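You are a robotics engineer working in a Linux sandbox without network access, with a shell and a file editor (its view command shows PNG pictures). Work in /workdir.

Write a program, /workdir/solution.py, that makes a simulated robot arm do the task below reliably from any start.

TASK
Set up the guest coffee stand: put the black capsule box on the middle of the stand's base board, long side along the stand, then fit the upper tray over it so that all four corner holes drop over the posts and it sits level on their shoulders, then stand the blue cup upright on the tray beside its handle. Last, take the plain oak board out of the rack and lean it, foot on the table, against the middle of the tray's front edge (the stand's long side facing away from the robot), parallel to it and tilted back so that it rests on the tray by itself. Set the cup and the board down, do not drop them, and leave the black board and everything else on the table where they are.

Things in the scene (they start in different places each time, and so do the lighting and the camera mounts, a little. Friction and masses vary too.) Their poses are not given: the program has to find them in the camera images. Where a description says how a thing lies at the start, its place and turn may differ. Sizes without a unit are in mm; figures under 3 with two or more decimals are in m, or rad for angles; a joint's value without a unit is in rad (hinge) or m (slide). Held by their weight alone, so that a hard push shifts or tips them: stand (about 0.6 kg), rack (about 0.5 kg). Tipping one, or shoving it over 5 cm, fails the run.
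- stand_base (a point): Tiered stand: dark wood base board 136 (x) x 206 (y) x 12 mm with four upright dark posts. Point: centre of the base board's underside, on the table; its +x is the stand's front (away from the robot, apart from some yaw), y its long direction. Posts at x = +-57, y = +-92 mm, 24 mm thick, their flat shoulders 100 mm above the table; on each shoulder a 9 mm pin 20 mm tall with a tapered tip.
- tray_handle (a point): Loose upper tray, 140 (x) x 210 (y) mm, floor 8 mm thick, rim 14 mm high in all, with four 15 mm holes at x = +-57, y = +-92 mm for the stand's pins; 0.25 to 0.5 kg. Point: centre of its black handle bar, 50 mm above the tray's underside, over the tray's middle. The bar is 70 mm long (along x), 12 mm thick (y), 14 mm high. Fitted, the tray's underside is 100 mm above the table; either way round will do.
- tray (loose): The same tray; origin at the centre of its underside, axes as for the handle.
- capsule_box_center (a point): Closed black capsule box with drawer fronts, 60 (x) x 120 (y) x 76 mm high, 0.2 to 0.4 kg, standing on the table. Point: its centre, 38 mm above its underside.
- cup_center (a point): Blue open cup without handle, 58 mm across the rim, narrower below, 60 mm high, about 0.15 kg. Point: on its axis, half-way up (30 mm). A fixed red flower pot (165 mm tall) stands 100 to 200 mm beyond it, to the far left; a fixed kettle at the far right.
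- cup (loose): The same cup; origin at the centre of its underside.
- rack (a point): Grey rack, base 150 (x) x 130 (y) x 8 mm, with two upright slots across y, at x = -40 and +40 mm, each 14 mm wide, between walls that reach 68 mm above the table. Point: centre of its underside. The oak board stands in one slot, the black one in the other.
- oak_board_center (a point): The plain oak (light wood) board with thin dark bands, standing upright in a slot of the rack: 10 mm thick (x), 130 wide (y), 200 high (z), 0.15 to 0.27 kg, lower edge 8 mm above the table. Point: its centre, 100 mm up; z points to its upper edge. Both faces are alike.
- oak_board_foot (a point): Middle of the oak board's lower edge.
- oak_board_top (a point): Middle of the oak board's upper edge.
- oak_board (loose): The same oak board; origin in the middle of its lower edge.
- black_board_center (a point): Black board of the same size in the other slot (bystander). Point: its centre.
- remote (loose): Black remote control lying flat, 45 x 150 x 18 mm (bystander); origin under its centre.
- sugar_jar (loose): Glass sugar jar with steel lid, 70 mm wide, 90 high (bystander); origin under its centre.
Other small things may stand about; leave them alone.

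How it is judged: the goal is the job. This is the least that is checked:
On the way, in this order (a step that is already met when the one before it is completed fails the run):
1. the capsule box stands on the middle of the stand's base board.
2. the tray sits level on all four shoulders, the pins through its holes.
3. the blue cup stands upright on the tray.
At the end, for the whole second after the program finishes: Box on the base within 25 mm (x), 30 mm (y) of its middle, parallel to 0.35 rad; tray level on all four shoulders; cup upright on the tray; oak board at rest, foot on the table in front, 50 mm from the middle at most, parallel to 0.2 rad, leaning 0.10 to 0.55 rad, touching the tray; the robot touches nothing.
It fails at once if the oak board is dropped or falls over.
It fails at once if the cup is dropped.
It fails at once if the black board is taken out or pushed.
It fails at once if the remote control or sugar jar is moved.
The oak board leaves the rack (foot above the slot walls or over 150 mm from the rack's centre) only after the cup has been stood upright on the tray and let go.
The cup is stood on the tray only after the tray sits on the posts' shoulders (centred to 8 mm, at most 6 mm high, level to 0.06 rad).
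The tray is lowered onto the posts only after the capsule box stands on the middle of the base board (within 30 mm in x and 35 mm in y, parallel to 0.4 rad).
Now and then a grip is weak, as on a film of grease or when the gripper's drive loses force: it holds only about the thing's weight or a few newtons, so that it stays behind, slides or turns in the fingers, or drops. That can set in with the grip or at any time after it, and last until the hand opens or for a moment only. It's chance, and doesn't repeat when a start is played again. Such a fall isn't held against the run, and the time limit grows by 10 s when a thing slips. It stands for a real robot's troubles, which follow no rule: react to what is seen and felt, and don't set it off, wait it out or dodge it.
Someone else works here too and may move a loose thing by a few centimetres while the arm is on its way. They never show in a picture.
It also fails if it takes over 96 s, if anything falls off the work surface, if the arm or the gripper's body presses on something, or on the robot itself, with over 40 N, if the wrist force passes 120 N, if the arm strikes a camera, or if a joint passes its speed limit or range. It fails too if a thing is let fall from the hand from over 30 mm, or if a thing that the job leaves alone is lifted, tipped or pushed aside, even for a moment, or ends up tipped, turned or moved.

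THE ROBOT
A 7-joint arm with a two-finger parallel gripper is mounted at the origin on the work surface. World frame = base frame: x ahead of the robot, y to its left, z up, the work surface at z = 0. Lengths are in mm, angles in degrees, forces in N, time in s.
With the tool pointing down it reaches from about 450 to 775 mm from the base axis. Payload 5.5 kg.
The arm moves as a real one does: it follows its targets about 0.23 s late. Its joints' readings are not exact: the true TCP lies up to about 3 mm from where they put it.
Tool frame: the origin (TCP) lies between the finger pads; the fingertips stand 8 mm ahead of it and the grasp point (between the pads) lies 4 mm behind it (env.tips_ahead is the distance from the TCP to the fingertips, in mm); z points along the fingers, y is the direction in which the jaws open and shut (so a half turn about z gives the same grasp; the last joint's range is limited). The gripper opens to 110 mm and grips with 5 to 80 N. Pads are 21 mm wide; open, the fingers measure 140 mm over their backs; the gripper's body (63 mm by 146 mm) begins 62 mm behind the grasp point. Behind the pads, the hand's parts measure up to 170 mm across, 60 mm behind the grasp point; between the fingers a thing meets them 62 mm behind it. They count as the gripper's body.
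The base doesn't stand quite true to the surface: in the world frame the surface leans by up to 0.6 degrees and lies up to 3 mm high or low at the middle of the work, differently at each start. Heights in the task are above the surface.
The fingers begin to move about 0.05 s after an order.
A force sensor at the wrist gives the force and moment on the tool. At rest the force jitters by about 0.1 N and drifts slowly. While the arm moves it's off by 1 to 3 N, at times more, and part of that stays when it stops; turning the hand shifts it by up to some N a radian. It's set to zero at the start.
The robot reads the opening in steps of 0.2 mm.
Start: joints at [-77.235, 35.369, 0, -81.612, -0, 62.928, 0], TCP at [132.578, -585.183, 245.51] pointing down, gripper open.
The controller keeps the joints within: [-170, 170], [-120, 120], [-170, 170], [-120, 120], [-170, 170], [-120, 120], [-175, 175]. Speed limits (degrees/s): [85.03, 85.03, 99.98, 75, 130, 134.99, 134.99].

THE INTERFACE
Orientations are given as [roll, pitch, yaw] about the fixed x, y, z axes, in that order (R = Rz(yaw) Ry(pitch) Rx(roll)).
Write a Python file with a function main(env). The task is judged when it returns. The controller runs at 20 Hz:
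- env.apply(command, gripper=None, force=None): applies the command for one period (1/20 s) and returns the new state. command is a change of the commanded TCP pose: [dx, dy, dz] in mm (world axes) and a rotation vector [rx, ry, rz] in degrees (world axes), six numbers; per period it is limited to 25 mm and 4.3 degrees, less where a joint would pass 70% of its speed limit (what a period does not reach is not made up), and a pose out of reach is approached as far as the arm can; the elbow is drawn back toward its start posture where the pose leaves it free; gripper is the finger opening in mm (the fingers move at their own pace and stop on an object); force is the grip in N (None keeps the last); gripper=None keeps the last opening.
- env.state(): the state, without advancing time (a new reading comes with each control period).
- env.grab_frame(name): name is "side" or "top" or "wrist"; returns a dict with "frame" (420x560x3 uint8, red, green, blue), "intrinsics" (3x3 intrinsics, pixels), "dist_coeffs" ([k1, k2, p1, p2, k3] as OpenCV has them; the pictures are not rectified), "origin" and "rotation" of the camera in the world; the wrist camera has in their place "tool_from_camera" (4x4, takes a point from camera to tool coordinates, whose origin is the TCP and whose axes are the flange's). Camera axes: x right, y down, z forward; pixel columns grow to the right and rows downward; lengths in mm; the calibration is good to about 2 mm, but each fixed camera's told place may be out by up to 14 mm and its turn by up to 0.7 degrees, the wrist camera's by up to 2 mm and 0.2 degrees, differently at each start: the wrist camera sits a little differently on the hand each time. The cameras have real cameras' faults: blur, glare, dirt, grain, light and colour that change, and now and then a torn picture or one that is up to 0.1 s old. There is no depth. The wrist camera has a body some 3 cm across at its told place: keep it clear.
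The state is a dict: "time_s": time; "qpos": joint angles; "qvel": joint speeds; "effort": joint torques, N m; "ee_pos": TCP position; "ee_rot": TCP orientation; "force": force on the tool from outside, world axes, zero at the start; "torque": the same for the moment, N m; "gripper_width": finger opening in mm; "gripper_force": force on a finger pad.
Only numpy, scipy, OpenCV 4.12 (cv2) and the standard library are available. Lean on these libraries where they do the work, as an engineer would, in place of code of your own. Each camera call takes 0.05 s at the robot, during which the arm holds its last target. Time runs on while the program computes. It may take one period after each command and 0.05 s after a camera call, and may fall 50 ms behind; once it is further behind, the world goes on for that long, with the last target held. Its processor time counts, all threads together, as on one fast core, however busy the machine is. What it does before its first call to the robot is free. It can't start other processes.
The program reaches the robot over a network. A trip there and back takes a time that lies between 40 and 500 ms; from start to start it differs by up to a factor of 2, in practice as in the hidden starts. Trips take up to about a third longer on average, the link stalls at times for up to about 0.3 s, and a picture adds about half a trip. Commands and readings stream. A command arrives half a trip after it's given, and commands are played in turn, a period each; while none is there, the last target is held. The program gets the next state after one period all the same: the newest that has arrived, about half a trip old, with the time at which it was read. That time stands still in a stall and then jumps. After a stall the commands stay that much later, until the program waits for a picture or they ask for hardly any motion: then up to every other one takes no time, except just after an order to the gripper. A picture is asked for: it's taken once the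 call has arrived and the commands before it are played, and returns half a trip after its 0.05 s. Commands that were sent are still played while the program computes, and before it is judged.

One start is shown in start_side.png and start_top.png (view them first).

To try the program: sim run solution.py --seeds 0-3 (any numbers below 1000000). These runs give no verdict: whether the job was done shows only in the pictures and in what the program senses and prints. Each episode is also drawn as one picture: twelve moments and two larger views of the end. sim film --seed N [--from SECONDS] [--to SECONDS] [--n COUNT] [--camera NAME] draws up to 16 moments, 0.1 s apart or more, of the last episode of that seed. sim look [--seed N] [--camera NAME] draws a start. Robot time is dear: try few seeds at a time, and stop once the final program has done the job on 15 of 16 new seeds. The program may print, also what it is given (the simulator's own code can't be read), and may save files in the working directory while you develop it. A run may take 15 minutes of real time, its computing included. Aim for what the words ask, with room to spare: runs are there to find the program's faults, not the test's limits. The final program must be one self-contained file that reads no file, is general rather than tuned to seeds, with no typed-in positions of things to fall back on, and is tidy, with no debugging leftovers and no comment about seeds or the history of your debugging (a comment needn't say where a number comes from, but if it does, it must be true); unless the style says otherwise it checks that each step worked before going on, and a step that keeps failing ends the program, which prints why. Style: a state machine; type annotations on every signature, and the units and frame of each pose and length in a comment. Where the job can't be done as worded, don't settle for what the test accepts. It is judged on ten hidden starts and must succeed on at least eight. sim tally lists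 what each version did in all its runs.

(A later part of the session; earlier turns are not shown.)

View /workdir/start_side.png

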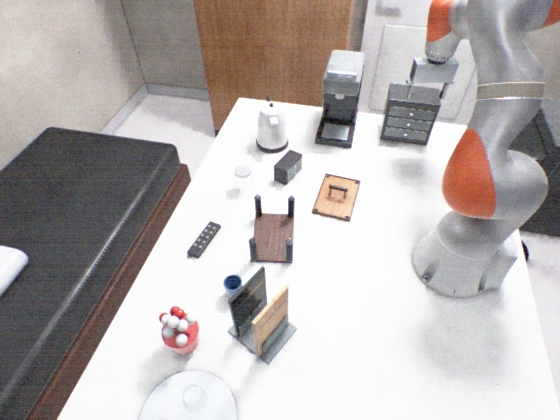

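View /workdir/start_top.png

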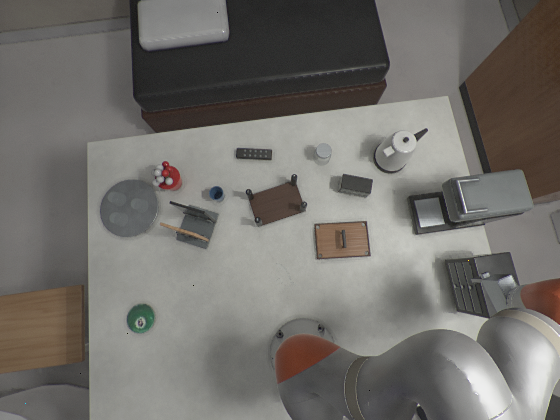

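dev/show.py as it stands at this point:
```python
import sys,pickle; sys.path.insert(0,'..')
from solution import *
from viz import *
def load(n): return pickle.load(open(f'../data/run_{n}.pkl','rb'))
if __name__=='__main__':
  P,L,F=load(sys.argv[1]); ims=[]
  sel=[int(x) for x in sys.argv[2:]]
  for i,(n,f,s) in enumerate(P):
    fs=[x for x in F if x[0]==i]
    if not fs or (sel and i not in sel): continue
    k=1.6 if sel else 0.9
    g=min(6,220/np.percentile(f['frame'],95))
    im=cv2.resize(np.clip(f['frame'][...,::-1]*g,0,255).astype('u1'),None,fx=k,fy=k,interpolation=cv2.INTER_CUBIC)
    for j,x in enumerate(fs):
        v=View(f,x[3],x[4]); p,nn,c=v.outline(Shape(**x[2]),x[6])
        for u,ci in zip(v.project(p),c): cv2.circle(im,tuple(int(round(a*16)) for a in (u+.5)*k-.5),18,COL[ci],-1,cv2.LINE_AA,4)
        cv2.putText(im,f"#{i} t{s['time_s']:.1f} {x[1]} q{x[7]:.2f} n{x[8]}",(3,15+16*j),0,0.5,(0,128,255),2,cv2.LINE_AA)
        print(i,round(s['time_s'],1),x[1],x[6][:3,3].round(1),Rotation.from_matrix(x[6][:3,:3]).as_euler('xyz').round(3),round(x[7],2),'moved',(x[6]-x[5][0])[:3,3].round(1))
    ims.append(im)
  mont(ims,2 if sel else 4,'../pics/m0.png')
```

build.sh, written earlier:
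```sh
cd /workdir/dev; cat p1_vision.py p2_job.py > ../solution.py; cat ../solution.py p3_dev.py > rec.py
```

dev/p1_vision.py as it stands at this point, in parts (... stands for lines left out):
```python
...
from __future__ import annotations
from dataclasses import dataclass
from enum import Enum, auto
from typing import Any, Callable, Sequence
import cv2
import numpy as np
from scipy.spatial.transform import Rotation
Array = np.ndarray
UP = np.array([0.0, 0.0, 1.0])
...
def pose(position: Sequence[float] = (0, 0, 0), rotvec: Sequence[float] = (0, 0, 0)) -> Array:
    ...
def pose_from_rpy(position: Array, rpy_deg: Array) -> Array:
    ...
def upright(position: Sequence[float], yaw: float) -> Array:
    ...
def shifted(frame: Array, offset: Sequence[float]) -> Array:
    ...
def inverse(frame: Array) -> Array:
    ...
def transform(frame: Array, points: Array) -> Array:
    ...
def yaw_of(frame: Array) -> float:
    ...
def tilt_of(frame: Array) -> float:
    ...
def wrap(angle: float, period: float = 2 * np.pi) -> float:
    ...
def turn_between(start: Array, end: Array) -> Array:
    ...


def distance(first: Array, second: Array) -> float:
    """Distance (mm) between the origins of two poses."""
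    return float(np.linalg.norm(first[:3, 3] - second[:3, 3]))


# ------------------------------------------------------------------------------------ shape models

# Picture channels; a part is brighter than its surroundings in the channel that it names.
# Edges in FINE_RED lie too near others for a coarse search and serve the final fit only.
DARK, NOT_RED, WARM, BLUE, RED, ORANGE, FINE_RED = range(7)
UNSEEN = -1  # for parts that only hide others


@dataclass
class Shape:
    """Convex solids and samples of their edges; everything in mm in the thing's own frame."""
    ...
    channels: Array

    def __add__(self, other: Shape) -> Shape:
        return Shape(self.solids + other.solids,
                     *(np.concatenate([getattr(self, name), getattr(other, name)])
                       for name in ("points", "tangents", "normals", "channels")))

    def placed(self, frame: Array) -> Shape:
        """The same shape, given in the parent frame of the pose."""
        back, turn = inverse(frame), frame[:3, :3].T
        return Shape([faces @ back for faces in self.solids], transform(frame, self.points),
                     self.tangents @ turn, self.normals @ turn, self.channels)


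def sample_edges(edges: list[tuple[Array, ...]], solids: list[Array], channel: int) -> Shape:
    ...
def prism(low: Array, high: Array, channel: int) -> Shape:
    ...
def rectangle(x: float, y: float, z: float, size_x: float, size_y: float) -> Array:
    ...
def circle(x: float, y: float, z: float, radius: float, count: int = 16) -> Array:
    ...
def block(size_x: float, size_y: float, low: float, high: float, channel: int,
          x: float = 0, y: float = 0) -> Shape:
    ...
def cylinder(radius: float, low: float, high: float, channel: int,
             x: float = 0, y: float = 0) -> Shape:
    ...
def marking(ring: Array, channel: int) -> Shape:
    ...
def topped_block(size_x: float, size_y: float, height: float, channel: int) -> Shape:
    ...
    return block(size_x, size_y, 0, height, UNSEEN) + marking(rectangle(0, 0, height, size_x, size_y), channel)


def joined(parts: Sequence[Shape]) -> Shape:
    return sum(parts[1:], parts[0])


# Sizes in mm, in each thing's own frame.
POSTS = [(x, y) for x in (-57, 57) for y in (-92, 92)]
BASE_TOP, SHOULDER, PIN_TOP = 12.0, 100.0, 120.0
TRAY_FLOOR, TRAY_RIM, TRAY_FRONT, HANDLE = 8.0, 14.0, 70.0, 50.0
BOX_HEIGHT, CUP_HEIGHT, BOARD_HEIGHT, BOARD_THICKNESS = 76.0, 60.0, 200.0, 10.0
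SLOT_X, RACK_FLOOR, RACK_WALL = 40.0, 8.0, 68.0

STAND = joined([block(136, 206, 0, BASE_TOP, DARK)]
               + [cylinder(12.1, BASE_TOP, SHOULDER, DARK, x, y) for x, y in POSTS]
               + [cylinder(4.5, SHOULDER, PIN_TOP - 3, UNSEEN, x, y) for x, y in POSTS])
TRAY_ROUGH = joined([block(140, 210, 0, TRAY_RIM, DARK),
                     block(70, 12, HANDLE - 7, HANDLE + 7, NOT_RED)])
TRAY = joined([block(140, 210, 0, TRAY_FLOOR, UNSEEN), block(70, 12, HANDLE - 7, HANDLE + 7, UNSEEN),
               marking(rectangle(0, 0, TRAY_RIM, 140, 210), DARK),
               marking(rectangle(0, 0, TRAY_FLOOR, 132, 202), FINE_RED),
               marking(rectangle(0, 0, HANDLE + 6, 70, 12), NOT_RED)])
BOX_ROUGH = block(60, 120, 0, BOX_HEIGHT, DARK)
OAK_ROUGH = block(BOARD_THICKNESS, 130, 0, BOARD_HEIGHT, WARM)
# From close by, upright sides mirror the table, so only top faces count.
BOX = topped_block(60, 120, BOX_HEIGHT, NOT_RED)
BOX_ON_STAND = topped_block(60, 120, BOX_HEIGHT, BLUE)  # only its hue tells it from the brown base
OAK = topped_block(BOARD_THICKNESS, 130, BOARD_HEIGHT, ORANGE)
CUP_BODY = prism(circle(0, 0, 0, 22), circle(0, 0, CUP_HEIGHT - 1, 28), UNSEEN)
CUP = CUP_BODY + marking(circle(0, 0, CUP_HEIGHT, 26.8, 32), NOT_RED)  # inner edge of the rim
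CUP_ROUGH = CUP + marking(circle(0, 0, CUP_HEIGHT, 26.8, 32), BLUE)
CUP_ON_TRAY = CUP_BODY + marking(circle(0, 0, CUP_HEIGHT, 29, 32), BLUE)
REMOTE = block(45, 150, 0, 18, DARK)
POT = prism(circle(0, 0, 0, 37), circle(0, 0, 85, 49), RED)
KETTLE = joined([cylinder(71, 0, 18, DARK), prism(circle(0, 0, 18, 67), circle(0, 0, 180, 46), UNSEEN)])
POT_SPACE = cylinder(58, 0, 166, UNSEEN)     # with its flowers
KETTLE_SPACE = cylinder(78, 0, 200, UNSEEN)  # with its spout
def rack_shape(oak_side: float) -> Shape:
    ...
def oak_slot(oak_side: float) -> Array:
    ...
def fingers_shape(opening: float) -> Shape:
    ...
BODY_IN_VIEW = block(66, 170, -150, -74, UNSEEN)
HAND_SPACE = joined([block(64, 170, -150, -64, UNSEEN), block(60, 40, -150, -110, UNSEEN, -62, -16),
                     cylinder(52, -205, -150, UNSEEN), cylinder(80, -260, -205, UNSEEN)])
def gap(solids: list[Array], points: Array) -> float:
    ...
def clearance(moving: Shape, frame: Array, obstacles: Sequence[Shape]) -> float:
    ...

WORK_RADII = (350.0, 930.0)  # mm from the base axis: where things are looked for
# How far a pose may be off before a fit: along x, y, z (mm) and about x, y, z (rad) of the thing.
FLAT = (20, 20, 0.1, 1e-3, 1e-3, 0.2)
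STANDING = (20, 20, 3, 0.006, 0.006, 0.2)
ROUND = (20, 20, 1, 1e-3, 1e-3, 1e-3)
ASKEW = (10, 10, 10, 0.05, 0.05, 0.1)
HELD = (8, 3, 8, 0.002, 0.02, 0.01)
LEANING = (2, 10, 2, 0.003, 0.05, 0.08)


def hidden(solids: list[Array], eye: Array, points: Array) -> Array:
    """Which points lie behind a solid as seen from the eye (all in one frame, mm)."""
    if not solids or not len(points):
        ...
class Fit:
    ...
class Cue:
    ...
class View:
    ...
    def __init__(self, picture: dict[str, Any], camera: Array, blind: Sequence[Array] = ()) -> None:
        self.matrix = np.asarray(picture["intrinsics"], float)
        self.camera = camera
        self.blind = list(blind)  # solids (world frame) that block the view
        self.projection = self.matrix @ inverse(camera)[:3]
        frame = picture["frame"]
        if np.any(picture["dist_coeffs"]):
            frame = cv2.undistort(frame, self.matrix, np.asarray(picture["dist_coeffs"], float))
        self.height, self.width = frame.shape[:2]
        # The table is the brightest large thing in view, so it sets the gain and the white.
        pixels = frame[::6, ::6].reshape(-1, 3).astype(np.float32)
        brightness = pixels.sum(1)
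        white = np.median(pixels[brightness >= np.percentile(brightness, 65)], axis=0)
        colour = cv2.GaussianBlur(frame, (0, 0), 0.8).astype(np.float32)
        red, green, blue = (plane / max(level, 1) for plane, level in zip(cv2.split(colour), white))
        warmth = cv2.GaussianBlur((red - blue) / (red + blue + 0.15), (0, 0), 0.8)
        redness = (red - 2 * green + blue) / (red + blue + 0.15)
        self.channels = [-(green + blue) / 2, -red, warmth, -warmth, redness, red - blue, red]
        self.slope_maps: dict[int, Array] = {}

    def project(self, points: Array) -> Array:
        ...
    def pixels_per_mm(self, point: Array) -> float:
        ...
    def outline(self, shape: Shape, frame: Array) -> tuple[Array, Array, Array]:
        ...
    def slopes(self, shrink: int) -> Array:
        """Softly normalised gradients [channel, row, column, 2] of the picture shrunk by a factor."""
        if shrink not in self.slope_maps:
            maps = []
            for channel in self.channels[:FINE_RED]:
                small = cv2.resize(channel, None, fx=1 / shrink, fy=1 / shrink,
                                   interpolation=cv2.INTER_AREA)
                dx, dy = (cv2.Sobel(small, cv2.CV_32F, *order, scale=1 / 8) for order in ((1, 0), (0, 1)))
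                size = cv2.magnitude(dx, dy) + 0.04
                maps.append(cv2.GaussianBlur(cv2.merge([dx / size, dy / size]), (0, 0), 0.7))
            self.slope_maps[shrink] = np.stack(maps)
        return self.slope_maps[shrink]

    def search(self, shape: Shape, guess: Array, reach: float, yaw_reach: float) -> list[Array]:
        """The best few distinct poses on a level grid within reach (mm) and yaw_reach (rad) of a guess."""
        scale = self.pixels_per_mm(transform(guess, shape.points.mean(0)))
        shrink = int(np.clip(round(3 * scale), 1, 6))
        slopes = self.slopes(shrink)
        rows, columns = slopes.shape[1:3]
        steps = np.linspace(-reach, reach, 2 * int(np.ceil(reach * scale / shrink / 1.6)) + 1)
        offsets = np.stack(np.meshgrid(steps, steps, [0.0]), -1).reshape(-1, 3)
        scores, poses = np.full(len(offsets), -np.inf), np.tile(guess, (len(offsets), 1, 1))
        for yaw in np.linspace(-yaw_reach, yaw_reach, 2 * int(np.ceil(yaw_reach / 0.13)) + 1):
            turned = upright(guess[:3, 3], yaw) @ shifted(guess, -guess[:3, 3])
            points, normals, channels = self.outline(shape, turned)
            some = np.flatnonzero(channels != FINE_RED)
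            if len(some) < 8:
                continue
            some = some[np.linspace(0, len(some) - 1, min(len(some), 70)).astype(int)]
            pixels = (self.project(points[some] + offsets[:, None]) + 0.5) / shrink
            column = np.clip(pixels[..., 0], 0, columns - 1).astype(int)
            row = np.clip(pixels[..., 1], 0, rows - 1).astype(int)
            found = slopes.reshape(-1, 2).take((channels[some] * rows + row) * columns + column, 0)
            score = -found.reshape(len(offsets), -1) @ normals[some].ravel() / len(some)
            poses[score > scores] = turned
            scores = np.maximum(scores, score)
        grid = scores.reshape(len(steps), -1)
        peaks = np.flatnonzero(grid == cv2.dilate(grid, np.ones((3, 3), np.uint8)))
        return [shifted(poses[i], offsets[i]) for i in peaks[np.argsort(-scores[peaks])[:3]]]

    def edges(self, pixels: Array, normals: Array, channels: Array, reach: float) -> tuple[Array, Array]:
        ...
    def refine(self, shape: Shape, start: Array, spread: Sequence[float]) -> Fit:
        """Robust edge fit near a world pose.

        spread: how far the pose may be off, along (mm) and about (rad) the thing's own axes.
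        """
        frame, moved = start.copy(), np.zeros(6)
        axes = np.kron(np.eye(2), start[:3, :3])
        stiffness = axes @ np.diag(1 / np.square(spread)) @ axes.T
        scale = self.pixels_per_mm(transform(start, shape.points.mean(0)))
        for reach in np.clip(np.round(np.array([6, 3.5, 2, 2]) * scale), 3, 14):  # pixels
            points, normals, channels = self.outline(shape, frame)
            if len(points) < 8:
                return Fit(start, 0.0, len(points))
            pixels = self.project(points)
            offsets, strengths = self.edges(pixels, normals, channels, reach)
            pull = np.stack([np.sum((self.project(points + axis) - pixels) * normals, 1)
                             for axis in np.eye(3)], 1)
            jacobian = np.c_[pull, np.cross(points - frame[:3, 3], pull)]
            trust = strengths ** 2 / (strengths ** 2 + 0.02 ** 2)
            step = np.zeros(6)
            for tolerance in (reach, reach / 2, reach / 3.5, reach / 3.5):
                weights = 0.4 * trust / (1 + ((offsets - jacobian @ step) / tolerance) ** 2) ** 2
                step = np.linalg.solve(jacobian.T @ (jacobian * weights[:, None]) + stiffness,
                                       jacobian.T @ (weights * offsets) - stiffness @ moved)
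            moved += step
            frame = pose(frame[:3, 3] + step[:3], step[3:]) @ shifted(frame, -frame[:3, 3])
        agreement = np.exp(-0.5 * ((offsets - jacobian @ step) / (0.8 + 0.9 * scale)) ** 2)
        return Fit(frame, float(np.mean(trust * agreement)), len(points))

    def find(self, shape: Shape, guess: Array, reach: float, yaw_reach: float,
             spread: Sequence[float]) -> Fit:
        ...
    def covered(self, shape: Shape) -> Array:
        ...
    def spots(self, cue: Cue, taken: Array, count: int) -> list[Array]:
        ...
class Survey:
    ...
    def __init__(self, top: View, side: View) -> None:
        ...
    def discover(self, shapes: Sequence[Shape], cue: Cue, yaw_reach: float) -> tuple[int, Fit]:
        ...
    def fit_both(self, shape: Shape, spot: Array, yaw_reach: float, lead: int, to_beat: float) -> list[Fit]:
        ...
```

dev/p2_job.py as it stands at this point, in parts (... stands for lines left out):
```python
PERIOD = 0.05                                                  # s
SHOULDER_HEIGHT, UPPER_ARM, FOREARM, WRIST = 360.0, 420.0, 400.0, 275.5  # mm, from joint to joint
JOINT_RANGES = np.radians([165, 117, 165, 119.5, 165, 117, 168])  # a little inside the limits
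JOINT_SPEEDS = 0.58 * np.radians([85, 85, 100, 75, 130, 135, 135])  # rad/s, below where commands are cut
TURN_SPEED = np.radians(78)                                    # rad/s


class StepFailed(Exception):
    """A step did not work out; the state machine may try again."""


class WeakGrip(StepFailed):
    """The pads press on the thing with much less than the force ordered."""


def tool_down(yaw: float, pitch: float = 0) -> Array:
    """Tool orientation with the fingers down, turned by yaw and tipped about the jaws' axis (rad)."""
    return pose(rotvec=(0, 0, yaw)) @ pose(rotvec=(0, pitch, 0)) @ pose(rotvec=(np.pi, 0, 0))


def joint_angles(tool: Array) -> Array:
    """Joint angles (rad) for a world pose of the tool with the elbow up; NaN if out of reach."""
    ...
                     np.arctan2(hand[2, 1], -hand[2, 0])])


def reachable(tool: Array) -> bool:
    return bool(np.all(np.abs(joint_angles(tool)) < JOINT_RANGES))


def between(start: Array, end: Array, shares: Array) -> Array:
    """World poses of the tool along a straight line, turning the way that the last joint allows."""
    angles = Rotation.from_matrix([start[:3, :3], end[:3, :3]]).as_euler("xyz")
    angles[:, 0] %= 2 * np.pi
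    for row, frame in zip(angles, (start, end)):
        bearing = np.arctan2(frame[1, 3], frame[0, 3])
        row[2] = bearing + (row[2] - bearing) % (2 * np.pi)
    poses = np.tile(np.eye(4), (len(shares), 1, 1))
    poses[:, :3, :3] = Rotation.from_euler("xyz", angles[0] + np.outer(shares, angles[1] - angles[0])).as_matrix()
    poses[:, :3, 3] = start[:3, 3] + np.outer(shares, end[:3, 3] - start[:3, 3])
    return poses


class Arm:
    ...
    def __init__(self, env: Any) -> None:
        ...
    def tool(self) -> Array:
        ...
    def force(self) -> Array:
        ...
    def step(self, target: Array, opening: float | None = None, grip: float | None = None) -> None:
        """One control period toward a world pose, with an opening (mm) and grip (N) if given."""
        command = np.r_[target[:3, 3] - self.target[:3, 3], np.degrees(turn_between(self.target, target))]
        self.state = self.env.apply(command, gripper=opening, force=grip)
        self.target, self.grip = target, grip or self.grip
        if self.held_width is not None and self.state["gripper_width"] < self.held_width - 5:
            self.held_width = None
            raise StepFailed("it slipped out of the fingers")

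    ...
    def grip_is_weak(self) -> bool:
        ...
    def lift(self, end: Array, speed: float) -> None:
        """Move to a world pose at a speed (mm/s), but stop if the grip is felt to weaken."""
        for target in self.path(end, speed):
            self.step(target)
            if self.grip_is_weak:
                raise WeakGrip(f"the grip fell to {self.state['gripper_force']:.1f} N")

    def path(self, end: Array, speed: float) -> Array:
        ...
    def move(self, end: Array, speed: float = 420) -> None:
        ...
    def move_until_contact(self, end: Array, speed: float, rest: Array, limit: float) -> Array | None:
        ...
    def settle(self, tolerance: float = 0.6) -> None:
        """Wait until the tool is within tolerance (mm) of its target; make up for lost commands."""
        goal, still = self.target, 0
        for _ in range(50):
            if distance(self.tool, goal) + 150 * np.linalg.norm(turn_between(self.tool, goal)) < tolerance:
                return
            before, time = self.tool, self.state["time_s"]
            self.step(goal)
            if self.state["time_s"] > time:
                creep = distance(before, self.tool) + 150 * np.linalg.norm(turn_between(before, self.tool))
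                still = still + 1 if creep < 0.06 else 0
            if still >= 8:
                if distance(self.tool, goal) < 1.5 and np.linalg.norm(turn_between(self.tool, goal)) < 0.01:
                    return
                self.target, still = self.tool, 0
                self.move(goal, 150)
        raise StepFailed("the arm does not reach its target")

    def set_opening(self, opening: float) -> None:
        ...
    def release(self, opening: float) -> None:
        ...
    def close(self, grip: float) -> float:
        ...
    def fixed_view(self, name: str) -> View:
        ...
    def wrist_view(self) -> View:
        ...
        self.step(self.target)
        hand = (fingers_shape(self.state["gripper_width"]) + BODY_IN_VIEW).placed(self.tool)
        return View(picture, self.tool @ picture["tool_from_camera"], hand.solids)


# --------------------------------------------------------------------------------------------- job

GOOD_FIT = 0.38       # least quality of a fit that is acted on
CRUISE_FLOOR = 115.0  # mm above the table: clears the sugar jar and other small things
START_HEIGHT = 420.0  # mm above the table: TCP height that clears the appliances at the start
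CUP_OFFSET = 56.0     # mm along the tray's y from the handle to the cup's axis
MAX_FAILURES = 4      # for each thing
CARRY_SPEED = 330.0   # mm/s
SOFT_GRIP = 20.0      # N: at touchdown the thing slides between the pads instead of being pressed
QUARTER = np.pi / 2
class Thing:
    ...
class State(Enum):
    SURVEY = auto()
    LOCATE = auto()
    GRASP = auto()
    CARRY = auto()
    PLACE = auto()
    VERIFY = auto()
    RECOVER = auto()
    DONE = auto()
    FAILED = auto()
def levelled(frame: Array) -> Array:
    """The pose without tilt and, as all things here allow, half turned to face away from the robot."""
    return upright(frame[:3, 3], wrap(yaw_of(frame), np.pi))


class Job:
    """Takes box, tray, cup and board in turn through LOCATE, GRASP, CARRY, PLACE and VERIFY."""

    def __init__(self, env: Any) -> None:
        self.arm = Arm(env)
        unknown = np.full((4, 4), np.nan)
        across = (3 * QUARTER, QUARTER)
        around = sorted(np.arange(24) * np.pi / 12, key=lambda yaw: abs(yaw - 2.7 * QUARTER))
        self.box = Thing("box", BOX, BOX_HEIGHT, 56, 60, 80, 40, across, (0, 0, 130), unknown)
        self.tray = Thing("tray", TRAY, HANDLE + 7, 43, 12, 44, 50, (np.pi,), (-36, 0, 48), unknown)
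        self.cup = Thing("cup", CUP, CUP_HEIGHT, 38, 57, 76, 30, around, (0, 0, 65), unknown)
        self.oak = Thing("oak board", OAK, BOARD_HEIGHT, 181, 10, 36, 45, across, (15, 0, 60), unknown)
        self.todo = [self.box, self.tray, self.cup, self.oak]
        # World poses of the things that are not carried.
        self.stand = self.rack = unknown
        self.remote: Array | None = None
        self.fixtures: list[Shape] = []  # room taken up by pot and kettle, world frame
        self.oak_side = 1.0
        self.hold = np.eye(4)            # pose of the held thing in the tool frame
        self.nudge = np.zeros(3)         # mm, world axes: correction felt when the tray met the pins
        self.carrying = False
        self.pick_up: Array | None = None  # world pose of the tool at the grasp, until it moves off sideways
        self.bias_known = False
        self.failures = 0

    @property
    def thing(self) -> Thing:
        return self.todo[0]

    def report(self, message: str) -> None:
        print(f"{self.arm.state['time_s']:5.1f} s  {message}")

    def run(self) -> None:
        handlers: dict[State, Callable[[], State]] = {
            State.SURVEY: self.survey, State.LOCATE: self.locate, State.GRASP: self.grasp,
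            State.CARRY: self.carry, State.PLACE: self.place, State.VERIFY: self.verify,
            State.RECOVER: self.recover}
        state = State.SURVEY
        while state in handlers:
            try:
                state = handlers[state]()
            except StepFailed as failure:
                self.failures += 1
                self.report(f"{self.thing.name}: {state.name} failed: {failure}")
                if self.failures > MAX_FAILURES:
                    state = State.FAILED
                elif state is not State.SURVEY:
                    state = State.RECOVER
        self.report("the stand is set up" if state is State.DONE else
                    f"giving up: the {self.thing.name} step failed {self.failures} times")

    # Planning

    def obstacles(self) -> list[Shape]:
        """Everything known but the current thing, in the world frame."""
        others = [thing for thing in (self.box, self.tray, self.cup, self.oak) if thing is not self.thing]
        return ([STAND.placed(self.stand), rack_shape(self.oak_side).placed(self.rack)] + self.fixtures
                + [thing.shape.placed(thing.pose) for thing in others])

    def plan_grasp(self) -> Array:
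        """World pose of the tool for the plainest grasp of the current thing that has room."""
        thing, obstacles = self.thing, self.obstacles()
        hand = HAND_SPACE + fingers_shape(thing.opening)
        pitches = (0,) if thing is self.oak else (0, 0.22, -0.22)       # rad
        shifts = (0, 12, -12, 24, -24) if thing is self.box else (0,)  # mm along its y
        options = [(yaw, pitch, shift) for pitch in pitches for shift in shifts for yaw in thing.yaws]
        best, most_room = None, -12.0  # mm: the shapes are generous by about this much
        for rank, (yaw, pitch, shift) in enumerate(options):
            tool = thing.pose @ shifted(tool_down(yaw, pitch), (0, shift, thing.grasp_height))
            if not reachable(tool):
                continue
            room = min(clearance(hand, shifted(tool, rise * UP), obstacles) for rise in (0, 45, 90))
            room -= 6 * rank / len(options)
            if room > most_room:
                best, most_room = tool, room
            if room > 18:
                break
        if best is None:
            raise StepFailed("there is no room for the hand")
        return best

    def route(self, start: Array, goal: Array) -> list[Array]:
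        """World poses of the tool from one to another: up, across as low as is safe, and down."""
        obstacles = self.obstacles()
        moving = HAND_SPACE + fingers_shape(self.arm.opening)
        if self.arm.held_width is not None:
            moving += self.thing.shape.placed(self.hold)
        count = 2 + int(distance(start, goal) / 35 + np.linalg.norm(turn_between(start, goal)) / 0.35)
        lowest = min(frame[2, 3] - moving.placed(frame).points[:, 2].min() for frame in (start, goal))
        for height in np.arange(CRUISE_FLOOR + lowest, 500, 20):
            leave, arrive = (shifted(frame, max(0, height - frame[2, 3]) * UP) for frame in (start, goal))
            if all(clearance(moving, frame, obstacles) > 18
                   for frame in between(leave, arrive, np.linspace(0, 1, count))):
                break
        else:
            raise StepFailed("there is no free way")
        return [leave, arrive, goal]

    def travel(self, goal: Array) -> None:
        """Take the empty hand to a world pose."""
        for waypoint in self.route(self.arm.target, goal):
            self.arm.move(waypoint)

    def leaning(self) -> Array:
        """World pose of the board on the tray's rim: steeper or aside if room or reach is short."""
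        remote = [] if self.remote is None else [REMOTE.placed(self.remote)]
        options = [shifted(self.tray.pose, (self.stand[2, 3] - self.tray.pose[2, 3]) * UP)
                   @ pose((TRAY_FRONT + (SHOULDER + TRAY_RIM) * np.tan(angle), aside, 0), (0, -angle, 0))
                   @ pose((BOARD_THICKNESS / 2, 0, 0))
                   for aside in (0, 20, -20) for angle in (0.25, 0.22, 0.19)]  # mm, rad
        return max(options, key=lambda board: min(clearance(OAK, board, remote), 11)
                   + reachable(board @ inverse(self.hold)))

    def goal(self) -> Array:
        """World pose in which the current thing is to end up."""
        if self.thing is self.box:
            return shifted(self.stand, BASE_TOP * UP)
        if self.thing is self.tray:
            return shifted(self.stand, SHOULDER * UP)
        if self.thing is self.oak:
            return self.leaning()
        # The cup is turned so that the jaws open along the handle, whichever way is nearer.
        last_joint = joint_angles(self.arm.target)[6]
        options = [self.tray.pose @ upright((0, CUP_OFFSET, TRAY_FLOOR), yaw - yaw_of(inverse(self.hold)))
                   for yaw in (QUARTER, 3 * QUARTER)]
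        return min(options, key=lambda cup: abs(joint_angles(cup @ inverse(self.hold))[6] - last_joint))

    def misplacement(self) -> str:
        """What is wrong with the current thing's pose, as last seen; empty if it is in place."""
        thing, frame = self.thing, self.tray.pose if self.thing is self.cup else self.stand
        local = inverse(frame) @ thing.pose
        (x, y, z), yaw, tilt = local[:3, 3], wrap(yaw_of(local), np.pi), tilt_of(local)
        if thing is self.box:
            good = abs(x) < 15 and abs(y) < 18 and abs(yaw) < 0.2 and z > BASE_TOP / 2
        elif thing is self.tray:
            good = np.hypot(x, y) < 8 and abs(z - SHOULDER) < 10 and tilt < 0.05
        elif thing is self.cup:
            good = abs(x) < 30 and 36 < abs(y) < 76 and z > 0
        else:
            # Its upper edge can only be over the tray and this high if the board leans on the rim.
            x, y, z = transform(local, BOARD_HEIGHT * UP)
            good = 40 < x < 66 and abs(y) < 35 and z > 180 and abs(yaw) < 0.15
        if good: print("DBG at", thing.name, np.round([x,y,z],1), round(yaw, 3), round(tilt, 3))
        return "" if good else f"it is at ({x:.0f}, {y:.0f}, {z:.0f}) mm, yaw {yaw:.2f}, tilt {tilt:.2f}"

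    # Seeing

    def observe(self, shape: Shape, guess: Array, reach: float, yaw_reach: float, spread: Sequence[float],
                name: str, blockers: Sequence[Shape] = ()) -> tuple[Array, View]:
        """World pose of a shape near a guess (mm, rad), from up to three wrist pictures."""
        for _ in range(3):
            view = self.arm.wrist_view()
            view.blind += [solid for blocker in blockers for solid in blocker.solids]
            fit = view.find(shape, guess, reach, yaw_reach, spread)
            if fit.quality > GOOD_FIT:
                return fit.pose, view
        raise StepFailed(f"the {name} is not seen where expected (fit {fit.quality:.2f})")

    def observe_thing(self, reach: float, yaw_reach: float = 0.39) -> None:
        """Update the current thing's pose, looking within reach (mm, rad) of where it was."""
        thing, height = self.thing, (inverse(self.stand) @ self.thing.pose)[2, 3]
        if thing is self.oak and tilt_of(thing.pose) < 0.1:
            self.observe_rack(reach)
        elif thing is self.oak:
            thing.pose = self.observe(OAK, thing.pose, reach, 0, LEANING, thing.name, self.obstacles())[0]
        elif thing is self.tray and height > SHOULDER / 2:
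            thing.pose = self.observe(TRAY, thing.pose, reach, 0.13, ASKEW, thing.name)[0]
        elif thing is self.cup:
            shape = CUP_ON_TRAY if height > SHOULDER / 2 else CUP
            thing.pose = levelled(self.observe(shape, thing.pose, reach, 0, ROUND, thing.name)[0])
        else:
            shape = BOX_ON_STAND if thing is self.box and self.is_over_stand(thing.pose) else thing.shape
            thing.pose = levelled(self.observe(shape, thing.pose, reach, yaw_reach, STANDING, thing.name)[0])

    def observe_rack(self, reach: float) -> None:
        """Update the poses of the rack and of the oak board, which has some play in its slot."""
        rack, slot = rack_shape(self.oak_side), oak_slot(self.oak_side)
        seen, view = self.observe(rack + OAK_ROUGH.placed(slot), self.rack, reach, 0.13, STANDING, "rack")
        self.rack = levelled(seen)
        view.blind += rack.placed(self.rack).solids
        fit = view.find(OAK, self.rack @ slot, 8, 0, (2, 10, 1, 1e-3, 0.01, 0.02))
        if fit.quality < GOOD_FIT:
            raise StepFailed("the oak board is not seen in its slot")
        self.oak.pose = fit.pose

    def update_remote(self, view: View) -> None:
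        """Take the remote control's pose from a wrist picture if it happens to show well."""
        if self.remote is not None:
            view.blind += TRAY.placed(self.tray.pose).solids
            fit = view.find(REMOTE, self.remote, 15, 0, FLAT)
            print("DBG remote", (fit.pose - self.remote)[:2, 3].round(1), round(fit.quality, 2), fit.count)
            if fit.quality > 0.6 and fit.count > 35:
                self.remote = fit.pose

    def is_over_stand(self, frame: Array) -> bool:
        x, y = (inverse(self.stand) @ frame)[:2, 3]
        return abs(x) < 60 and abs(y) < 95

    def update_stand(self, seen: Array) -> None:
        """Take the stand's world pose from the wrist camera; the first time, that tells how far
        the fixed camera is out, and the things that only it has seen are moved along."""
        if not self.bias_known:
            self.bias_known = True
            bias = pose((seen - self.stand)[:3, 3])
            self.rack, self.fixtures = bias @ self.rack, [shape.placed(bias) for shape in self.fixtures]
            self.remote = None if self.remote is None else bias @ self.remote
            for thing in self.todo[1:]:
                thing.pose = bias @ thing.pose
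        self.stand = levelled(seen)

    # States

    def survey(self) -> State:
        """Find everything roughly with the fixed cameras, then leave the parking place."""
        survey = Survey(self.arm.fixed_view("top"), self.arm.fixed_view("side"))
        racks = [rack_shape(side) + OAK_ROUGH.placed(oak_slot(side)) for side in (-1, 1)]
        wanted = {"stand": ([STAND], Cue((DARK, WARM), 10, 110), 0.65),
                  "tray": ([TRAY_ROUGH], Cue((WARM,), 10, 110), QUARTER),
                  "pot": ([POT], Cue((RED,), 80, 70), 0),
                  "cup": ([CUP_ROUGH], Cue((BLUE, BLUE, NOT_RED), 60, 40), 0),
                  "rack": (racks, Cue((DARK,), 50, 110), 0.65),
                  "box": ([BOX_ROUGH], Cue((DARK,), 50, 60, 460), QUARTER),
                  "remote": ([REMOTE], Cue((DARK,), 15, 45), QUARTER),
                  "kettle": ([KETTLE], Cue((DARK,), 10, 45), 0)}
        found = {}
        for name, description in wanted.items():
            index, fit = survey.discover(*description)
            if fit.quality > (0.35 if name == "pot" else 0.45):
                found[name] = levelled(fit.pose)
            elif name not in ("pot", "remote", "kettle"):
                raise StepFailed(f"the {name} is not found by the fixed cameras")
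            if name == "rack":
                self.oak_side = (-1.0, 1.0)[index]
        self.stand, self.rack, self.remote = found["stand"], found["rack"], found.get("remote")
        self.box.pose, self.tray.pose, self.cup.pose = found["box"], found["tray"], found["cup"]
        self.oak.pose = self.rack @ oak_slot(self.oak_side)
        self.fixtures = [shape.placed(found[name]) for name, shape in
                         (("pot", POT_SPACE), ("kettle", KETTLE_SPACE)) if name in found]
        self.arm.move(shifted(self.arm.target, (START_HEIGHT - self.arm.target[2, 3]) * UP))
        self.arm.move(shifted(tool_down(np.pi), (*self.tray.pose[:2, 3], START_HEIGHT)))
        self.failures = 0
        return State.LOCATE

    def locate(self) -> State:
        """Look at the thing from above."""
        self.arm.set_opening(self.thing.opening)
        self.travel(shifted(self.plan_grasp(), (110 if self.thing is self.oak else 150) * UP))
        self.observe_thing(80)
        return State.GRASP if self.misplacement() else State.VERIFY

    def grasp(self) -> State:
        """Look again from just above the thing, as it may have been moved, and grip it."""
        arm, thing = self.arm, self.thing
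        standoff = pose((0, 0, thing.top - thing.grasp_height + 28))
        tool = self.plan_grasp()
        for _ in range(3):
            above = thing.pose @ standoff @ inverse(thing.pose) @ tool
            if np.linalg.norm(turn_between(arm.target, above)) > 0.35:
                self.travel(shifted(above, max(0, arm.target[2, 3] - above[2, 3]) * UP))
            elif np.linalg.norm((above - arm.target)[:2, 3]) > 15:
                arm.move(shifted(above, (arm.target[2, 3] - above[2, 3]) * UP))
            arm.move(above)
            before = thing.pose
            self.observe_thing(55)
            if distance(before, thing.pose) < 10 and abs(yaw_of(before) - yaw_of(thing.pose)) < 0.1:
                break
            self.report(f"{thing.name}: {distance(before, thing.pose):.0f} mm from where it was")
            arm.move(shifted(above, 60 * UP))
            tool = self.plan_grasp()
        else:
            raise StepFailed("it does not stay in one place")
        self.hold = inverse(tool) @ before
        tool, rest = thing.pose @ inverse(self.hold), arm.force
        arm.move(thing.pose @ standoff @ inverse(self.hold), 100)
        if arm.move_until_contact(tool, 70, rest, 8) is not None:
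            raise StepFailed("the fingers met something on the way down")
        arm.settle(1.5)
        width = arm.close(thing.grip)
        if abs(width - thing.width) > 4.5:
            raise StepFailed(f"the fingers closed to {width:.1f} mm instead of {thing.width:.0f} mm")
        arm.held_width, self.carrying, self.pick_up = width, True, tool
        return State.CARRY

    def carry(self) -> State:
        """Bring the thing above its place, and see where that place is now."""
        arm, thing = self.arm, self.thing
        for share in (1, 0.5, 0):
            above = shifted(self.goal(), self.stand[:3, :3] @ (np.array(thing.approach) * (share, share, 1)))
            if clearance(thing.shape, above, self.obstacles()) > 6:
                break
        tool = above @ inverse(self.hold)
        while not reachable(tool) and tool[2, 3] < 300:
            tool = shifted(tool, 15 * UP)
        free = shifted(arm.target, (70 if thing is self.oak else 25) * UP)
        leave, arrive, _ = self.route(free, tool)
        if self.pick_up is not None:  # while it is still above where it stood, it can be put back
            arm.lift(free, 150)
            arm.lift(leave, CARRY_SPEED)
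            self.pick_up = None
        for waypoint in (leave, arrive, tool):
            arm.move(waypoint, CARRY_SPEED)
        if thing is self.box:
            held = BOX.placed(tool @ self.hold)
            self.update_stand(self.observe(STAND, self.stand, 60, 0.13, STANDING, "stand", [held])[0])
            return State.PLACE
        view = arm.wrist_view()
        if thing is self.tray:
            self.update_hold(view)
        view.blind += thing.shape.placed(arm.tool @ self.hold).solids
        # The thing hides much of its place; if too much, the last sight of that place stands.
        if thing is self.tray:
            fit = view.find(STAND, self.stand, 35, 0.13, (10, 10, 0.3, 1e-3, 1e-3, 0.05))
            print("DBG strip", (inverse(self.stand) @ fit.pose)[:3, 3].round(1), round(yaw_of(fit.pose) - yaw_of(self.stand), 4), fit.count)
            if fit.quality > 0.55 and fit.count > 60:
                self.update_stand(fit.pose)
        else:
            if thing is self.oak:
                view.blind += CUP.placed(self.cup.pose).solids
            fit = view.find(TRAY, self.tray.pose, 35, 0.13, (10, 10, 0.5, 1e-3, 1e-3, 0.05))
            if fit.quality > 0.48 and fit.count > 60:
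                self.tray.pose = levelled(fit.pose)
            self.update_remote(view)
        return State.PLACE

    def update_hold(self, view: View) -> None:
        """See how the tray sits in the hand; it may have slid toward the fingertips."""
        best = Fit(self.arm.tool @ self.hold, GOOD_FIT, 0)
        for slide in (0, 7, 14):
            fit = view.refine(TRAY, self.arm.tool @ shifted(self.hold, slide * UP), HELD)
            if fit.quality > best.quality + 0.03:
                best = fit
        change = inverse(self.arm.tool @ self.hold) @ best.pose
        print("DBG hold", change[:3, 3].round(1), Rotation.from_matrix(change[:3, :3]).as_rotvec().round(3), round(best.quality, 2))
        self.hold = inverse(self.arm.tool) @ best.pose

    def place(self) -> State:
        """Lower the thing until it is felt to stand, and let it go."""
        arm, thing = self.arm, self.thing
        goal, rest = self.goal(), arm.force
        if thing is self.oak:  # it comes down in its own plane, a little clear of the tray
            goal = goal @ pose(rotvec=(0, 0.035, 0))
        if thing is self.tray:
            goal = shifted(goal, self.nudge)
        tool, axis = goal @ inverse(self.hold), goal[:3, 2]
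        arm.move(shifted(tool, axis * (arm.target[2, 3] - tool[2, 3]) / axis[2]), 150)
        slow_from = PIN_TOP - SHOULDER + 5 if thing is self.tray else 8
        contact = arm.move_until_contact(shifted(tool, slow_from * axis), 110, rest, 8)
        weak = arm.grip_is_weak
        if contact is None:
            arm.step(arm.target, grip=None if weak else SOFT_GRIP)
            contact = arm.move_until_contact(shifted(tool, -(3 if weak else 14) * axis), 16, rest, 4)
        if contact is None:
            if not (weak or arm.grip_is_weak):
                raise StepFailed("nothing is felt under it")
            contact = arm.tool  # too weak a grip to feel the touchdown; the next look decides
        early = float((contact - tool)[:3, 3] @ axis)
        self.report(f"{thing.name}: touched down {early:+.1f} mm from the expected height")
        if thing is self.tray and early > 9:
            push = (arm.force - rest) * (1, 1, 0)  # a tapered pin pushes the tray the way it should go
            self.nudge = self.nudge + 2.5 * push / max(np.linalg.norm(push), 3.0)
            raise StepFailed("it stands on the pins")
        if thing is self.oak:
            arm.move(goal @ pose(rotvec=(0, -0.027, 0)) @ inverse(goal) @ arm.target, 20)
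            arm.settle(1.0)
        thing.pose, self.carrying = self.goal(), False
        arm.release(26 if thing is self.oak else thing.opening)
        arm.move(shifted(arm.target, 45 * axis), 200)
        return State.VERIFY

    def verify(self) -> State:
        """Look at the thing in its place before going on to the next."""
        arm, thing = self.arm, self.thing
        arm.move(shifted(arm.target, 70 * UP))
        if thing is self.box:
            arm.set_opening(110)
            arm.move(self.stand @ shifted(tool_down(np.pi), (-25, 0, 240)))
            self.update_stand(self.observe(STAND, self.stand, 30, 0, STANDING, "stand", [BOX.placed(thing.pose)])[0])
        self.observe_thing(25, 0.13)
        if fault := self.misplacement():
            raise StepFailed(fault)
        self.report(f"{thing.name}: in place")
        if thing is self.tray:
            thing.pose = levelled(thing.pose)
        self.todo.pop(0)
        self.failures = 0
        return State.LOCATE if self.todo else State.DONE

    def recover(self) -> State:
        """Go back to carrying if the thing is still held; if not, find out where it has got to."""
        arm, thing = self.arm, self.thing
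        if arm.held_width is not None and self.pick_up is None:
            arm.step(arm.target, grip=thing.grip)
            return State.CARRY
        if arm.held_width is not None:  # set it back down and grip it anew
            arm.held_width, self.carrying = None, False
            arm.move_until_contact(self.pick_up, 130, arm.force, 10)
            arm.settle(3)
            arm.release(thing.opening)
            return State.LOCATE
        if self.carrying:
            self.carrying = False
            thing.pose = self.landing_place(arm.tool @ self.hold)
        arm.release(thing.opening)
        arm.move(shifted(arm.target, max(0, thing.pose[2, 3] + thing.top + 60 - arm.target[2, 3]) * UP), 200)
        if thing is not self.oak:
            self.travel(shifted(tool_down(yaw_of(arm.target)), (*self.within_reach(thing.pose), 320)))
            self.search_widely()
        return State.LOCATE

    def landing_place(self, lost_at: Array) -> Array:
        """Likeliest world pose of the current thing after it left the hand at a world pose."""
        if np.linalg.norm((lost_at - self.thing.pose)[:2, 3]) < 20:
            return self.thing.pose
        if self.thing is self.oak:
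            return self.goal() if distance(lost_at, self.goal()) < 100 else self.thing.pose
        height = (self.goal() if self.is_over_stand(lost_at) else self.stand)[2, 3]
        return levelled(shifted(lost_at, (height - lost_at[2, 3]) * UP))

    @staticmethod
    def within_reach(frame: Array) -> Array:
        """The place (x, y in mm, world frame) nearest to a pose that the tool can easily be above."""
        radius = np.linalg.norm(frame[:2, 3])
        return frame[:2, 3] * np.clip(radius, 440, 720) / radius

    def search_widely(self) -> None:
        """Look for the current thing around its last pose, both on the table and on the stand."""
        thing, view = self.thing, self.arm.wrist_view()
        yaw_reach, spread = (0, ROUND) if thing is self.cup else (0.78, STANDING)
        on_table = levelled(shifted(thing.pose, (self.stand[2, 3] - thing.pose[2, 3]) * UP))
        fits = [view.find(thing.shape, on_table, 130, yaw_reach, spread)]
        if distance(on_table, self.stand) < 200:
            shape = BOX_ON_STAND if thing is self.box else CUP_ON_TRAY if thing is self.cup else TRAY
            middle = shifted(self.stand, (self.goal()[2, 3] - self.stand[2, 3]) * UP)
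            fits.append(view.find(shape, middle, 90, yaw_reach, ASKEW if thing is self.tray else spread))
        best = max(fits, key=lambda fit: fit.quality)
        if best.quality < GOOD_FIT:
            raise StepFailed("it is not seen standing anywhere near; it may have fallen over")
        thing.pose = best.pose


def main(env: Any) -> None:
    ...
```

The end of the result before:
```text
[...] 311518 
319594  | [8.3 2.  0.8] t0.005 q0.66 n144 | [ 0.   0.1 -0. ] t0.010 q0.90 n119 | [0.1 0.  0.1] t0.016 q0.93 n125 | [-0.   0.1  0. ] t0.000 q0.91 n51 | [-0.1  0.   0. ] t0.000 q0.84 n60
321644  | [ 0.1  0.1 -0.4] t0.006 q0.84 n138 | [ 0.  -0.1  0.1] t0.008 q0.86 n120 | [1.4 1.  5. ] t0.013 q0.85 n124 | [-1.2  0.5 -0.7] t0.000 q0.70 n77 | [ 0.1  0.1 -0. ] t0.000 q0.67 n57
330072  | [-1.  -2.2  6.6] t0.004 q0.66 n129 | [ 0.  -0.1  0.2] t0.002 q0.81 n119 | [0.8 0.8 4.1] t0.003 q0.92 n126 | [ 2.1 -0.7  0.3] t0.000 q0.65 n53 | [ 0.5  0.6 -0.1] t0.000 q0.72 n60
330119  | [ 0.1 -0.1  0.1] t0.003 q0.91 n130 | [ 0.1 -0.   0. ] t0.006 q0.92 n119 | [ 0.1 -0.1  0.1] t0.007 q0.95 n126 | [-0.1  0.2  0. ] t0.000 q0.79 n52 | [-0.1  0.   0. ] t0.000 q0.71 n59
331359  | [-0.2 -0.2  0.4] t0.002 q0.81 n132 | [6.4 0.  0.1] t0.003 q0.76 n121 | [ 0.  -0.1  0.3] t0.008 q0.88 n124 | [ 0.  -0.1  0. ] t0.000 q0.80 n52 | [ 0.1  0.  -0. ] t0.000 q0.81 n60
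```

```bash
cd /workdir/dev; cat > t9.py <<'E'
from show import *
import glob
body=block(140,210,0,8,UNSEEN)+block(70,12,43,57,UNSEEN); hd=marking(rectangle(0,0,56,70,12),NOT_RED)
out=lambda c:marking(rectangle(0,0,14,140,210),c)
for ch in (WARM,):
 for p in sorted(glob.glob('../data/run_*')):
    P,L,F=pickle.load(open(p,'rb')); o=''
    for x in F:
        a=x[5]
        if x[1]=='TRAY' and x[9]=='find' and a[0][2,3]<50:
            v=View(P[x[0]][1],x[3],x[4]); f=v.find(body+hd+out(DARK)+out(ch),*a); o+=f" | {(f.pose-x[6])[:3,3].round(1)} y{yaw_of(f.pose)-yaw_of(x[6]):.3f} q{f.quality:.2f}"
    print(p[-10:-4],o)
E
python3 t9.py
```

```text
288646  | [ 1.6 -0.4 -0.3] y0.004 q0.59 | [ 0.3 -0.2 -0.2] y0.002 q0.71
301384  | [-0.7 -1.2 -5.7] y-0.001 q0.79 | [-0.4 -0.9 -3.9] y-0.000 q0.86
303338  | [-0.4 -0.  -0.8] y0.001 q0.82 | [-0.1  0.  -0.3] y-0.000 q0.80 | [-0.8  0.3 -2.4] y-0.001 q0.74 | [-0.1  0.  -0.3] y-0.000 q0.77 | [-0.1  0.  -0.3] y0.001 q0.81
311518 
319594  | [-0.4 -0.1 -0.6] y-0.000 q0.77 | [-0.2  0.1 -0.4] y0.001 q0.87
321644  | [ 0.4  0.6 -3.2] y-0.004 q0.73 | [-0.7 -0.  -0.5] y0.002 q0.81
330072  | [-1.9  0.5 -4.2] y0.015 q0.67 | [-0.1  0.  -0.4] y-0.001 q0.79
330119  | [-0.2 -0.1 -1.1] y-0.001 q0.81 | [-0.1  0.  -0.5] y-0.000 q0.86
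331359  | [-0.4 -1.3 -7.1] y-0.002 q0.71 | [ 0.2  0.  -0.3] y-0.004 q0.86
```

```bash
cd /workdir/dev; python3 - <<'E'
s=open('p1_vision.py').read()
a=s.index("TRAY = joined"); b=s.index("BOX_ROUGH =")
s=s[:a]+'''TRAY_BODY = joined([block(140, 210, 0, TRAY_FLOOR, UNSEEN), block(70, 12, HANDLE - 7, HANDLE + 7, UNSEEN),
                    marking(rectangle(0, 0, HANDLE + 6, 70, 12), NOT_RED)])
TRAY_EDGE = marking(rectangle(0, 0, TRAY_RIM, 140, 210), DARK)
TRAY_ON_STAND = TRAY_BODY + TRAY_EDGE
TRAY = TRAY_ON_STAND + marking(rectangle(0, 0, TRAY_RIM, 140, 210), WARM)  # hue tells it from its shadow
TRAY_HELD = TRAY_BODY + TRAY_EDGE.where(np.abs(TRAY_EDGE.points[:, 1]) > 66)  # the base is behind its middle
'''+s[b:]
s=s.replace('''    def placed(self''','''    def where(self, keep: Array) -> Shape:
        """The same solids with only some of the edge samples."""
        return Shape(self.solids, self.points[keep], self.tangents[keep], self.normals[keep], self.channels[keep])

    def placed(self''')
s=s.replace("BOX_ON_STAND = topped_block(60, 120, BOX_HEIGHT, BLUE)  # only its hue tells it from the brown base\n","")
s=s.replace("OAK_ROUGH = block","BOX_ON_STAND = block(60, 120, 0, BOX_HEIGHT, BLUE)  # only its hue tells it from the brown base\nOAK_ROUGH = block")
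s=s.replace("# Edges in FINE_RED lie too near others for a coarse search and serve the final fit only.\n","").replace("ORANGE, FINE_RED = range(7)","ORANGE = range(6)")
s=s.replace("red - blue, red]","red - blue]").replace("self.channels[:FINE_RED]","self.channels")
s=s.replace('''            some = np.flatnonzero(channels != FINE_RED)
            if len(some) < 8:
                continue
            some = some[np.linspace(0, len(some) - 1, min(len(some), 70)).astype(int)]
''','''            if len(points) < 8:
                continue
            some = np.linspace(0, len(points) - 1, min(len(points), 70)).astype(int)
''')
s=s.replace("0.002, 0.02, 0.01)","0.002, 0.008, 0.01)")
s=s.replace("# Sizes in mm, in each thing's own frame.","# Sizes in mm, in each thing's own frame. The _ROUGH shapes are for the fixed cameras.")
open('p1_vision.py','w').write(s)

s=open('p2_job.py').read()
import re
s=re.sub(r'\n *(if good: )?print\("DBG[^\n]*','',s)
s=s.replace("        change = inverse(self.arm.tool @ self.hold) @ best.pose\n","")
s=s.replace("view.refine(TRAY, self","view.refine(TRAY_HELD, self").replace("self.observe(TRAY, thing.pose","self.observe(TRAY_ON_STAND, thing.pose").replace("view.find(TRAY, self.tray.pose","view.find(TRAY_ON_STAND, self.tray.pose").replace("else TRAY\n","else TRAY_ON_STAND\n")
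s=s.replace("best = Fit(self.arm.tool @ self.hold, GOOD_FIT, 0)","best = Fit(self.arm.tool @ self.hold, 0.55, 0)")
s=s.replace("            if fit.quality > 0.48 and fit.count > 60:","            if fit.quality > 0.55 and fit.count > 40:")
s=s.replace(" and z > BASE_TOP / 2","").replace("abs(z - SHOULDER) < 10 and tilt < 0.05","abs(z - SHOULDER) < 11 and tilt < 0.05")
s=s.replace("early > 9","early > 10.5").replace("GOOD_FIT = 0.38 ","GOOD_FIT = 0.35 ")
s=s.replace('''            moving += self.thing.shape.placed(self.hold)
''','''            moving += self.thing.shape.placed(self.hold)
        else:
            obstacles.append(self.thing.shape.placed(self.thing.pose))
''')
a=s.index("            if np.linalg.norm(turn_between(arm.target, above))"); b=s.index("            before = thing.pose")
s=s[:a]+'''            if np.linalg.norm(turn_between(arm.target, above)) > 0.1 or apart(arm.target, above) > 12:
                self.travel(above)
            arm.move(above)
'''+s[b:]
s=s.replace("            arm.move(shifted(above, 60 * UP))\n","").replace("thing.grasp_height + 28","thing.grasp_height + 30")
s=s.replace('''        free = shifted(arm.target, (70 if thing is self.oak else 25) * UP)
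''','''        free = shifted(arm.target, (50 if thing is self.oak else 25) * UP)
''')
s=s.replace('''        if self.pick_up is not None:  # while it is still above where it stood, it can be put back
            arm.lift(free, 150)
            arm.lift(leave, CARRY_SPEED)
''','''        if self.pick_up is not None:  # it can be put back from straight above; the board, from inside its slot
            arm.lift(free, 130)
            if thing is not self.oak:
                arm.lift(leave, CARRY_SPEED)
''')
s=s.replace("np.linalg.norm((lost_at - self.thing.pose)[:2, 3]) < 20","apart(lost_at, self.thing.pose) < 20")
s=s.replace("(*self.within_reach(thing.pose), 320)","(*within_reach(thing.pose), 290 + 20 * self.failures)")
a=s.index("    @staticmethod"); b=s.index("    def search_widely")
s=s[:a]+s[b:]
s=s.replace('''def between(''','''def within_reach(frame: Array) -> Array:
    """The place (x, y in mm, world frame) nearest to a world pose that the tool can easily be above."""
    radius = np.linalg.norm(frame[:2, 3])
    return frame[:2, 3] * np.clip(radius, 440, 720) / radius


def between(''')
s=s.replace("        fits = [view.find(thing.shape, on_table, 130, yaw_reach, spread)]\n","""        fit = view.find(thing.shape, on_table, 100 + 30 * self.failures, yaw_reach, spread)
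        fits = [] if self.is_over_stand(fit.pose) else [fit]
""")
s=s.replace('''        best = max(fits, key=lambda fit: fit.quality)
        if best.quality < GOOD_FIT:
''','''        best = max(fits, key=lambda fit: fit.quality, default=None)
        if best is None or best.quality < 0.45 or best.count < 25:
''')
s=s.replace('''class WeakGrip(StepFailed):
    """The pads press on the thing with much less than the force ordered."""


''','').replace("raise WeakGrip","raise StepFailed")
open('p2_job.py','w').write(s)
s=open('p1_vision.py').read()
s=s.replace('''# ------------------------------------------------------------------------------------ shape''','''def apart(first: Array, second: Array) -> float:
    """Distance (mm) between two world poses as seen from above."""
    return float(np.linalg.norm(first[:2, 3] - second[:2, 3]))


# ------------------------------------------------------------------------------------ shape''')
open('p1_vision.py','w').write(s)
E
cat >> p3_dev.py <<'E'
_mis=Job.misplacement
def _m(self):
    r=_mis(self)
    if not r:
        l=inverse(self.tray.pose if self.thing is self.cup else self.stand)@self.thing.pose
        print('   at',self.thing.name,(transform(l,200*UP) if self.thing is self.oak else l[:3,3]).round(1),round(yaw_of(l),3),round(tilt_of(l),3))
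    return r
Job.misplacement=_m
E
cat > p4_fault.py <<'E'
# ---- fault injection (development only)
_place=Job.place; _move=Arm.move; _done=set(); _job=[]
_init=Job.__init__
def _i(self,env): _init(self,env); _job.append(self)
Job.__init__=_i
def _p(self):
    if 'pins' in FAULTS and self.thing is self.tray and 'pins' not in _done: _done.add('pins'); self.nudge=np.array([4.,4.5,0])
    return _place(self)
Job.place=_p
def _mv(self,end,speed=420):
    j=_job[0]; n=j.thing.name
    if n in FAULTS and n not in _done and self.held_width is not None and apart(self.target,end)>100:
        _done.add(n); P=self.path(end,speed); k=int(len(P)*FAULTS[n])
        for i,t in enumerate(P): self.step(t, self.held_width+14 if i==k else 0.0 if i==k+6 else None)
        for i in range(8): self.step(self.target,0.0)
        return
    _move(self,end,speed)
Arm.move=_mv
E
sh build.sh; (cat rec.py; echo "FAULTS={'box':0.4,'pins':1,'cup':0.3}"; cat p4_fault.py) > f1.py;  (cat rec.py; echo "FAULTS={'tray':0.3,'cup':0.9}"; cat p4_fault.py) > f2.py; cd ..; sim run dev/f1.py --seeds 28;  sim run dev/f2.py --seeds 2
```

```text
seed 28: ran (17.86 s, 1.51 s of it while the program computed)
  peaks (forces smoothed over 0.04 s; joint_speed as a share of its limit): {'wrist_N': 5.79, 'joint_speed': 0.49}
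  printed:
     11.2 s  box: CARRY failed: it slipped out of the fingers
     13.1 s  box: RECOVER failed: it is not seen standing anywhere near; it may have fallen over
     14.1 s  box: RECOVER failed: it is not seen standing anywhere near; it may have fallen over
     15.2 s  box: RECOVER failed: it is not seen standing anywhere near; it may have fallen over
     16.3 s  box: RECOVER failed: it is not seen standing anywhere near; it may have fallen over
     16.3 s  giving up: the box step failed 5 times
    cpu 3.6 BOX:0.65 BOX:0.72 BOX:0.34 BOX:0.36 BOX:0.36 BOX:0.43
    /workdir/data/run_311518.pkl
seed 28 drawn, picture: /workdir/pics/film_64_28.png
1 run
seed 2: ran (78.98 s, 1.73 s of it while the program computed)
  peaks (forces smoothed over 0.04 s; joint_speed as a share of its limit): {'wrist_N': 28.74, 'joint_speed': 0.57}; upsets: ['capsule_box was moved 19 mm at 6.2 s']
  printed:
      7.1 s  box: 19 mm from where it was
     16.4 s  box: touched down -1.4 mm from the expected height
       at box [ 0.1  0.8 14.6] -0.002 0.0
     19.8 s  box: in place
     26.6 s  tray: CARRY failed: it slipped out of the fingers
     39.6 s  tray: touched down +2.5 mm from the expected height
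       at tray [1.000e-01 1.300e+00 1.045e+02] 0.002 0.013
     41.8 s  tray: in place
     49.3 s  cup: CARRY failed: it slipped out of the fingers
     51.2 s  cup: RECOVER failed: it is not seen standing anywhere near; it may have fallen over
     61.9 s  cup: touched down -3.5 mm from the expected height
       at cup [ 1.6 55.   8.5] 0.524 0.0
     63.7 s  cup: in place
     75.2 s  oak board: touched down -1.2 mm from the expected height
       at oak board [ 56.2  -0.8 194.8] 0.008 0.251
     77.6 s  oak board: in place
     77.6 s  the stand is set up
    cpu 5.7 BOX:0.81 BOX:0.91 BOX:0.86 STAND:0.71 STAND:0.80 BOX_ON_STAND:0.64 TRAY:0.77 TRAY:0.83 TRAY:0.78 TRAY_ON_STAND:0.41 TRAY:0.79 TRAY:0.83 TRAY_HELD:0.88 TRAY_HELD:0.87 TRAY_HELD:0.72 STAND:0.79 TRAY_ON_STAND:0.94 CUP:0.72 CUP:0.63 CUP:0.32 CUP_ON_TRAY:0.18 CUP:0.82 CUP_ON_TRAY:0.16 CUP:0.64 CUP:0.70 TRAY_ON_STAND:0.80 REMOTE:0.00 CUP_ON_TRAY:0.89 RACK:0.67 OAK:0.88 RACK:0.66 OAK:0.87 TRAY_ON_STAND:0.78 REMOTE:0.61 OAK:0.65
    /workdir/data/run_303060.pkl
seed 2 drawn, picture: /workdir/pics/film_65_2.png
1 run
```

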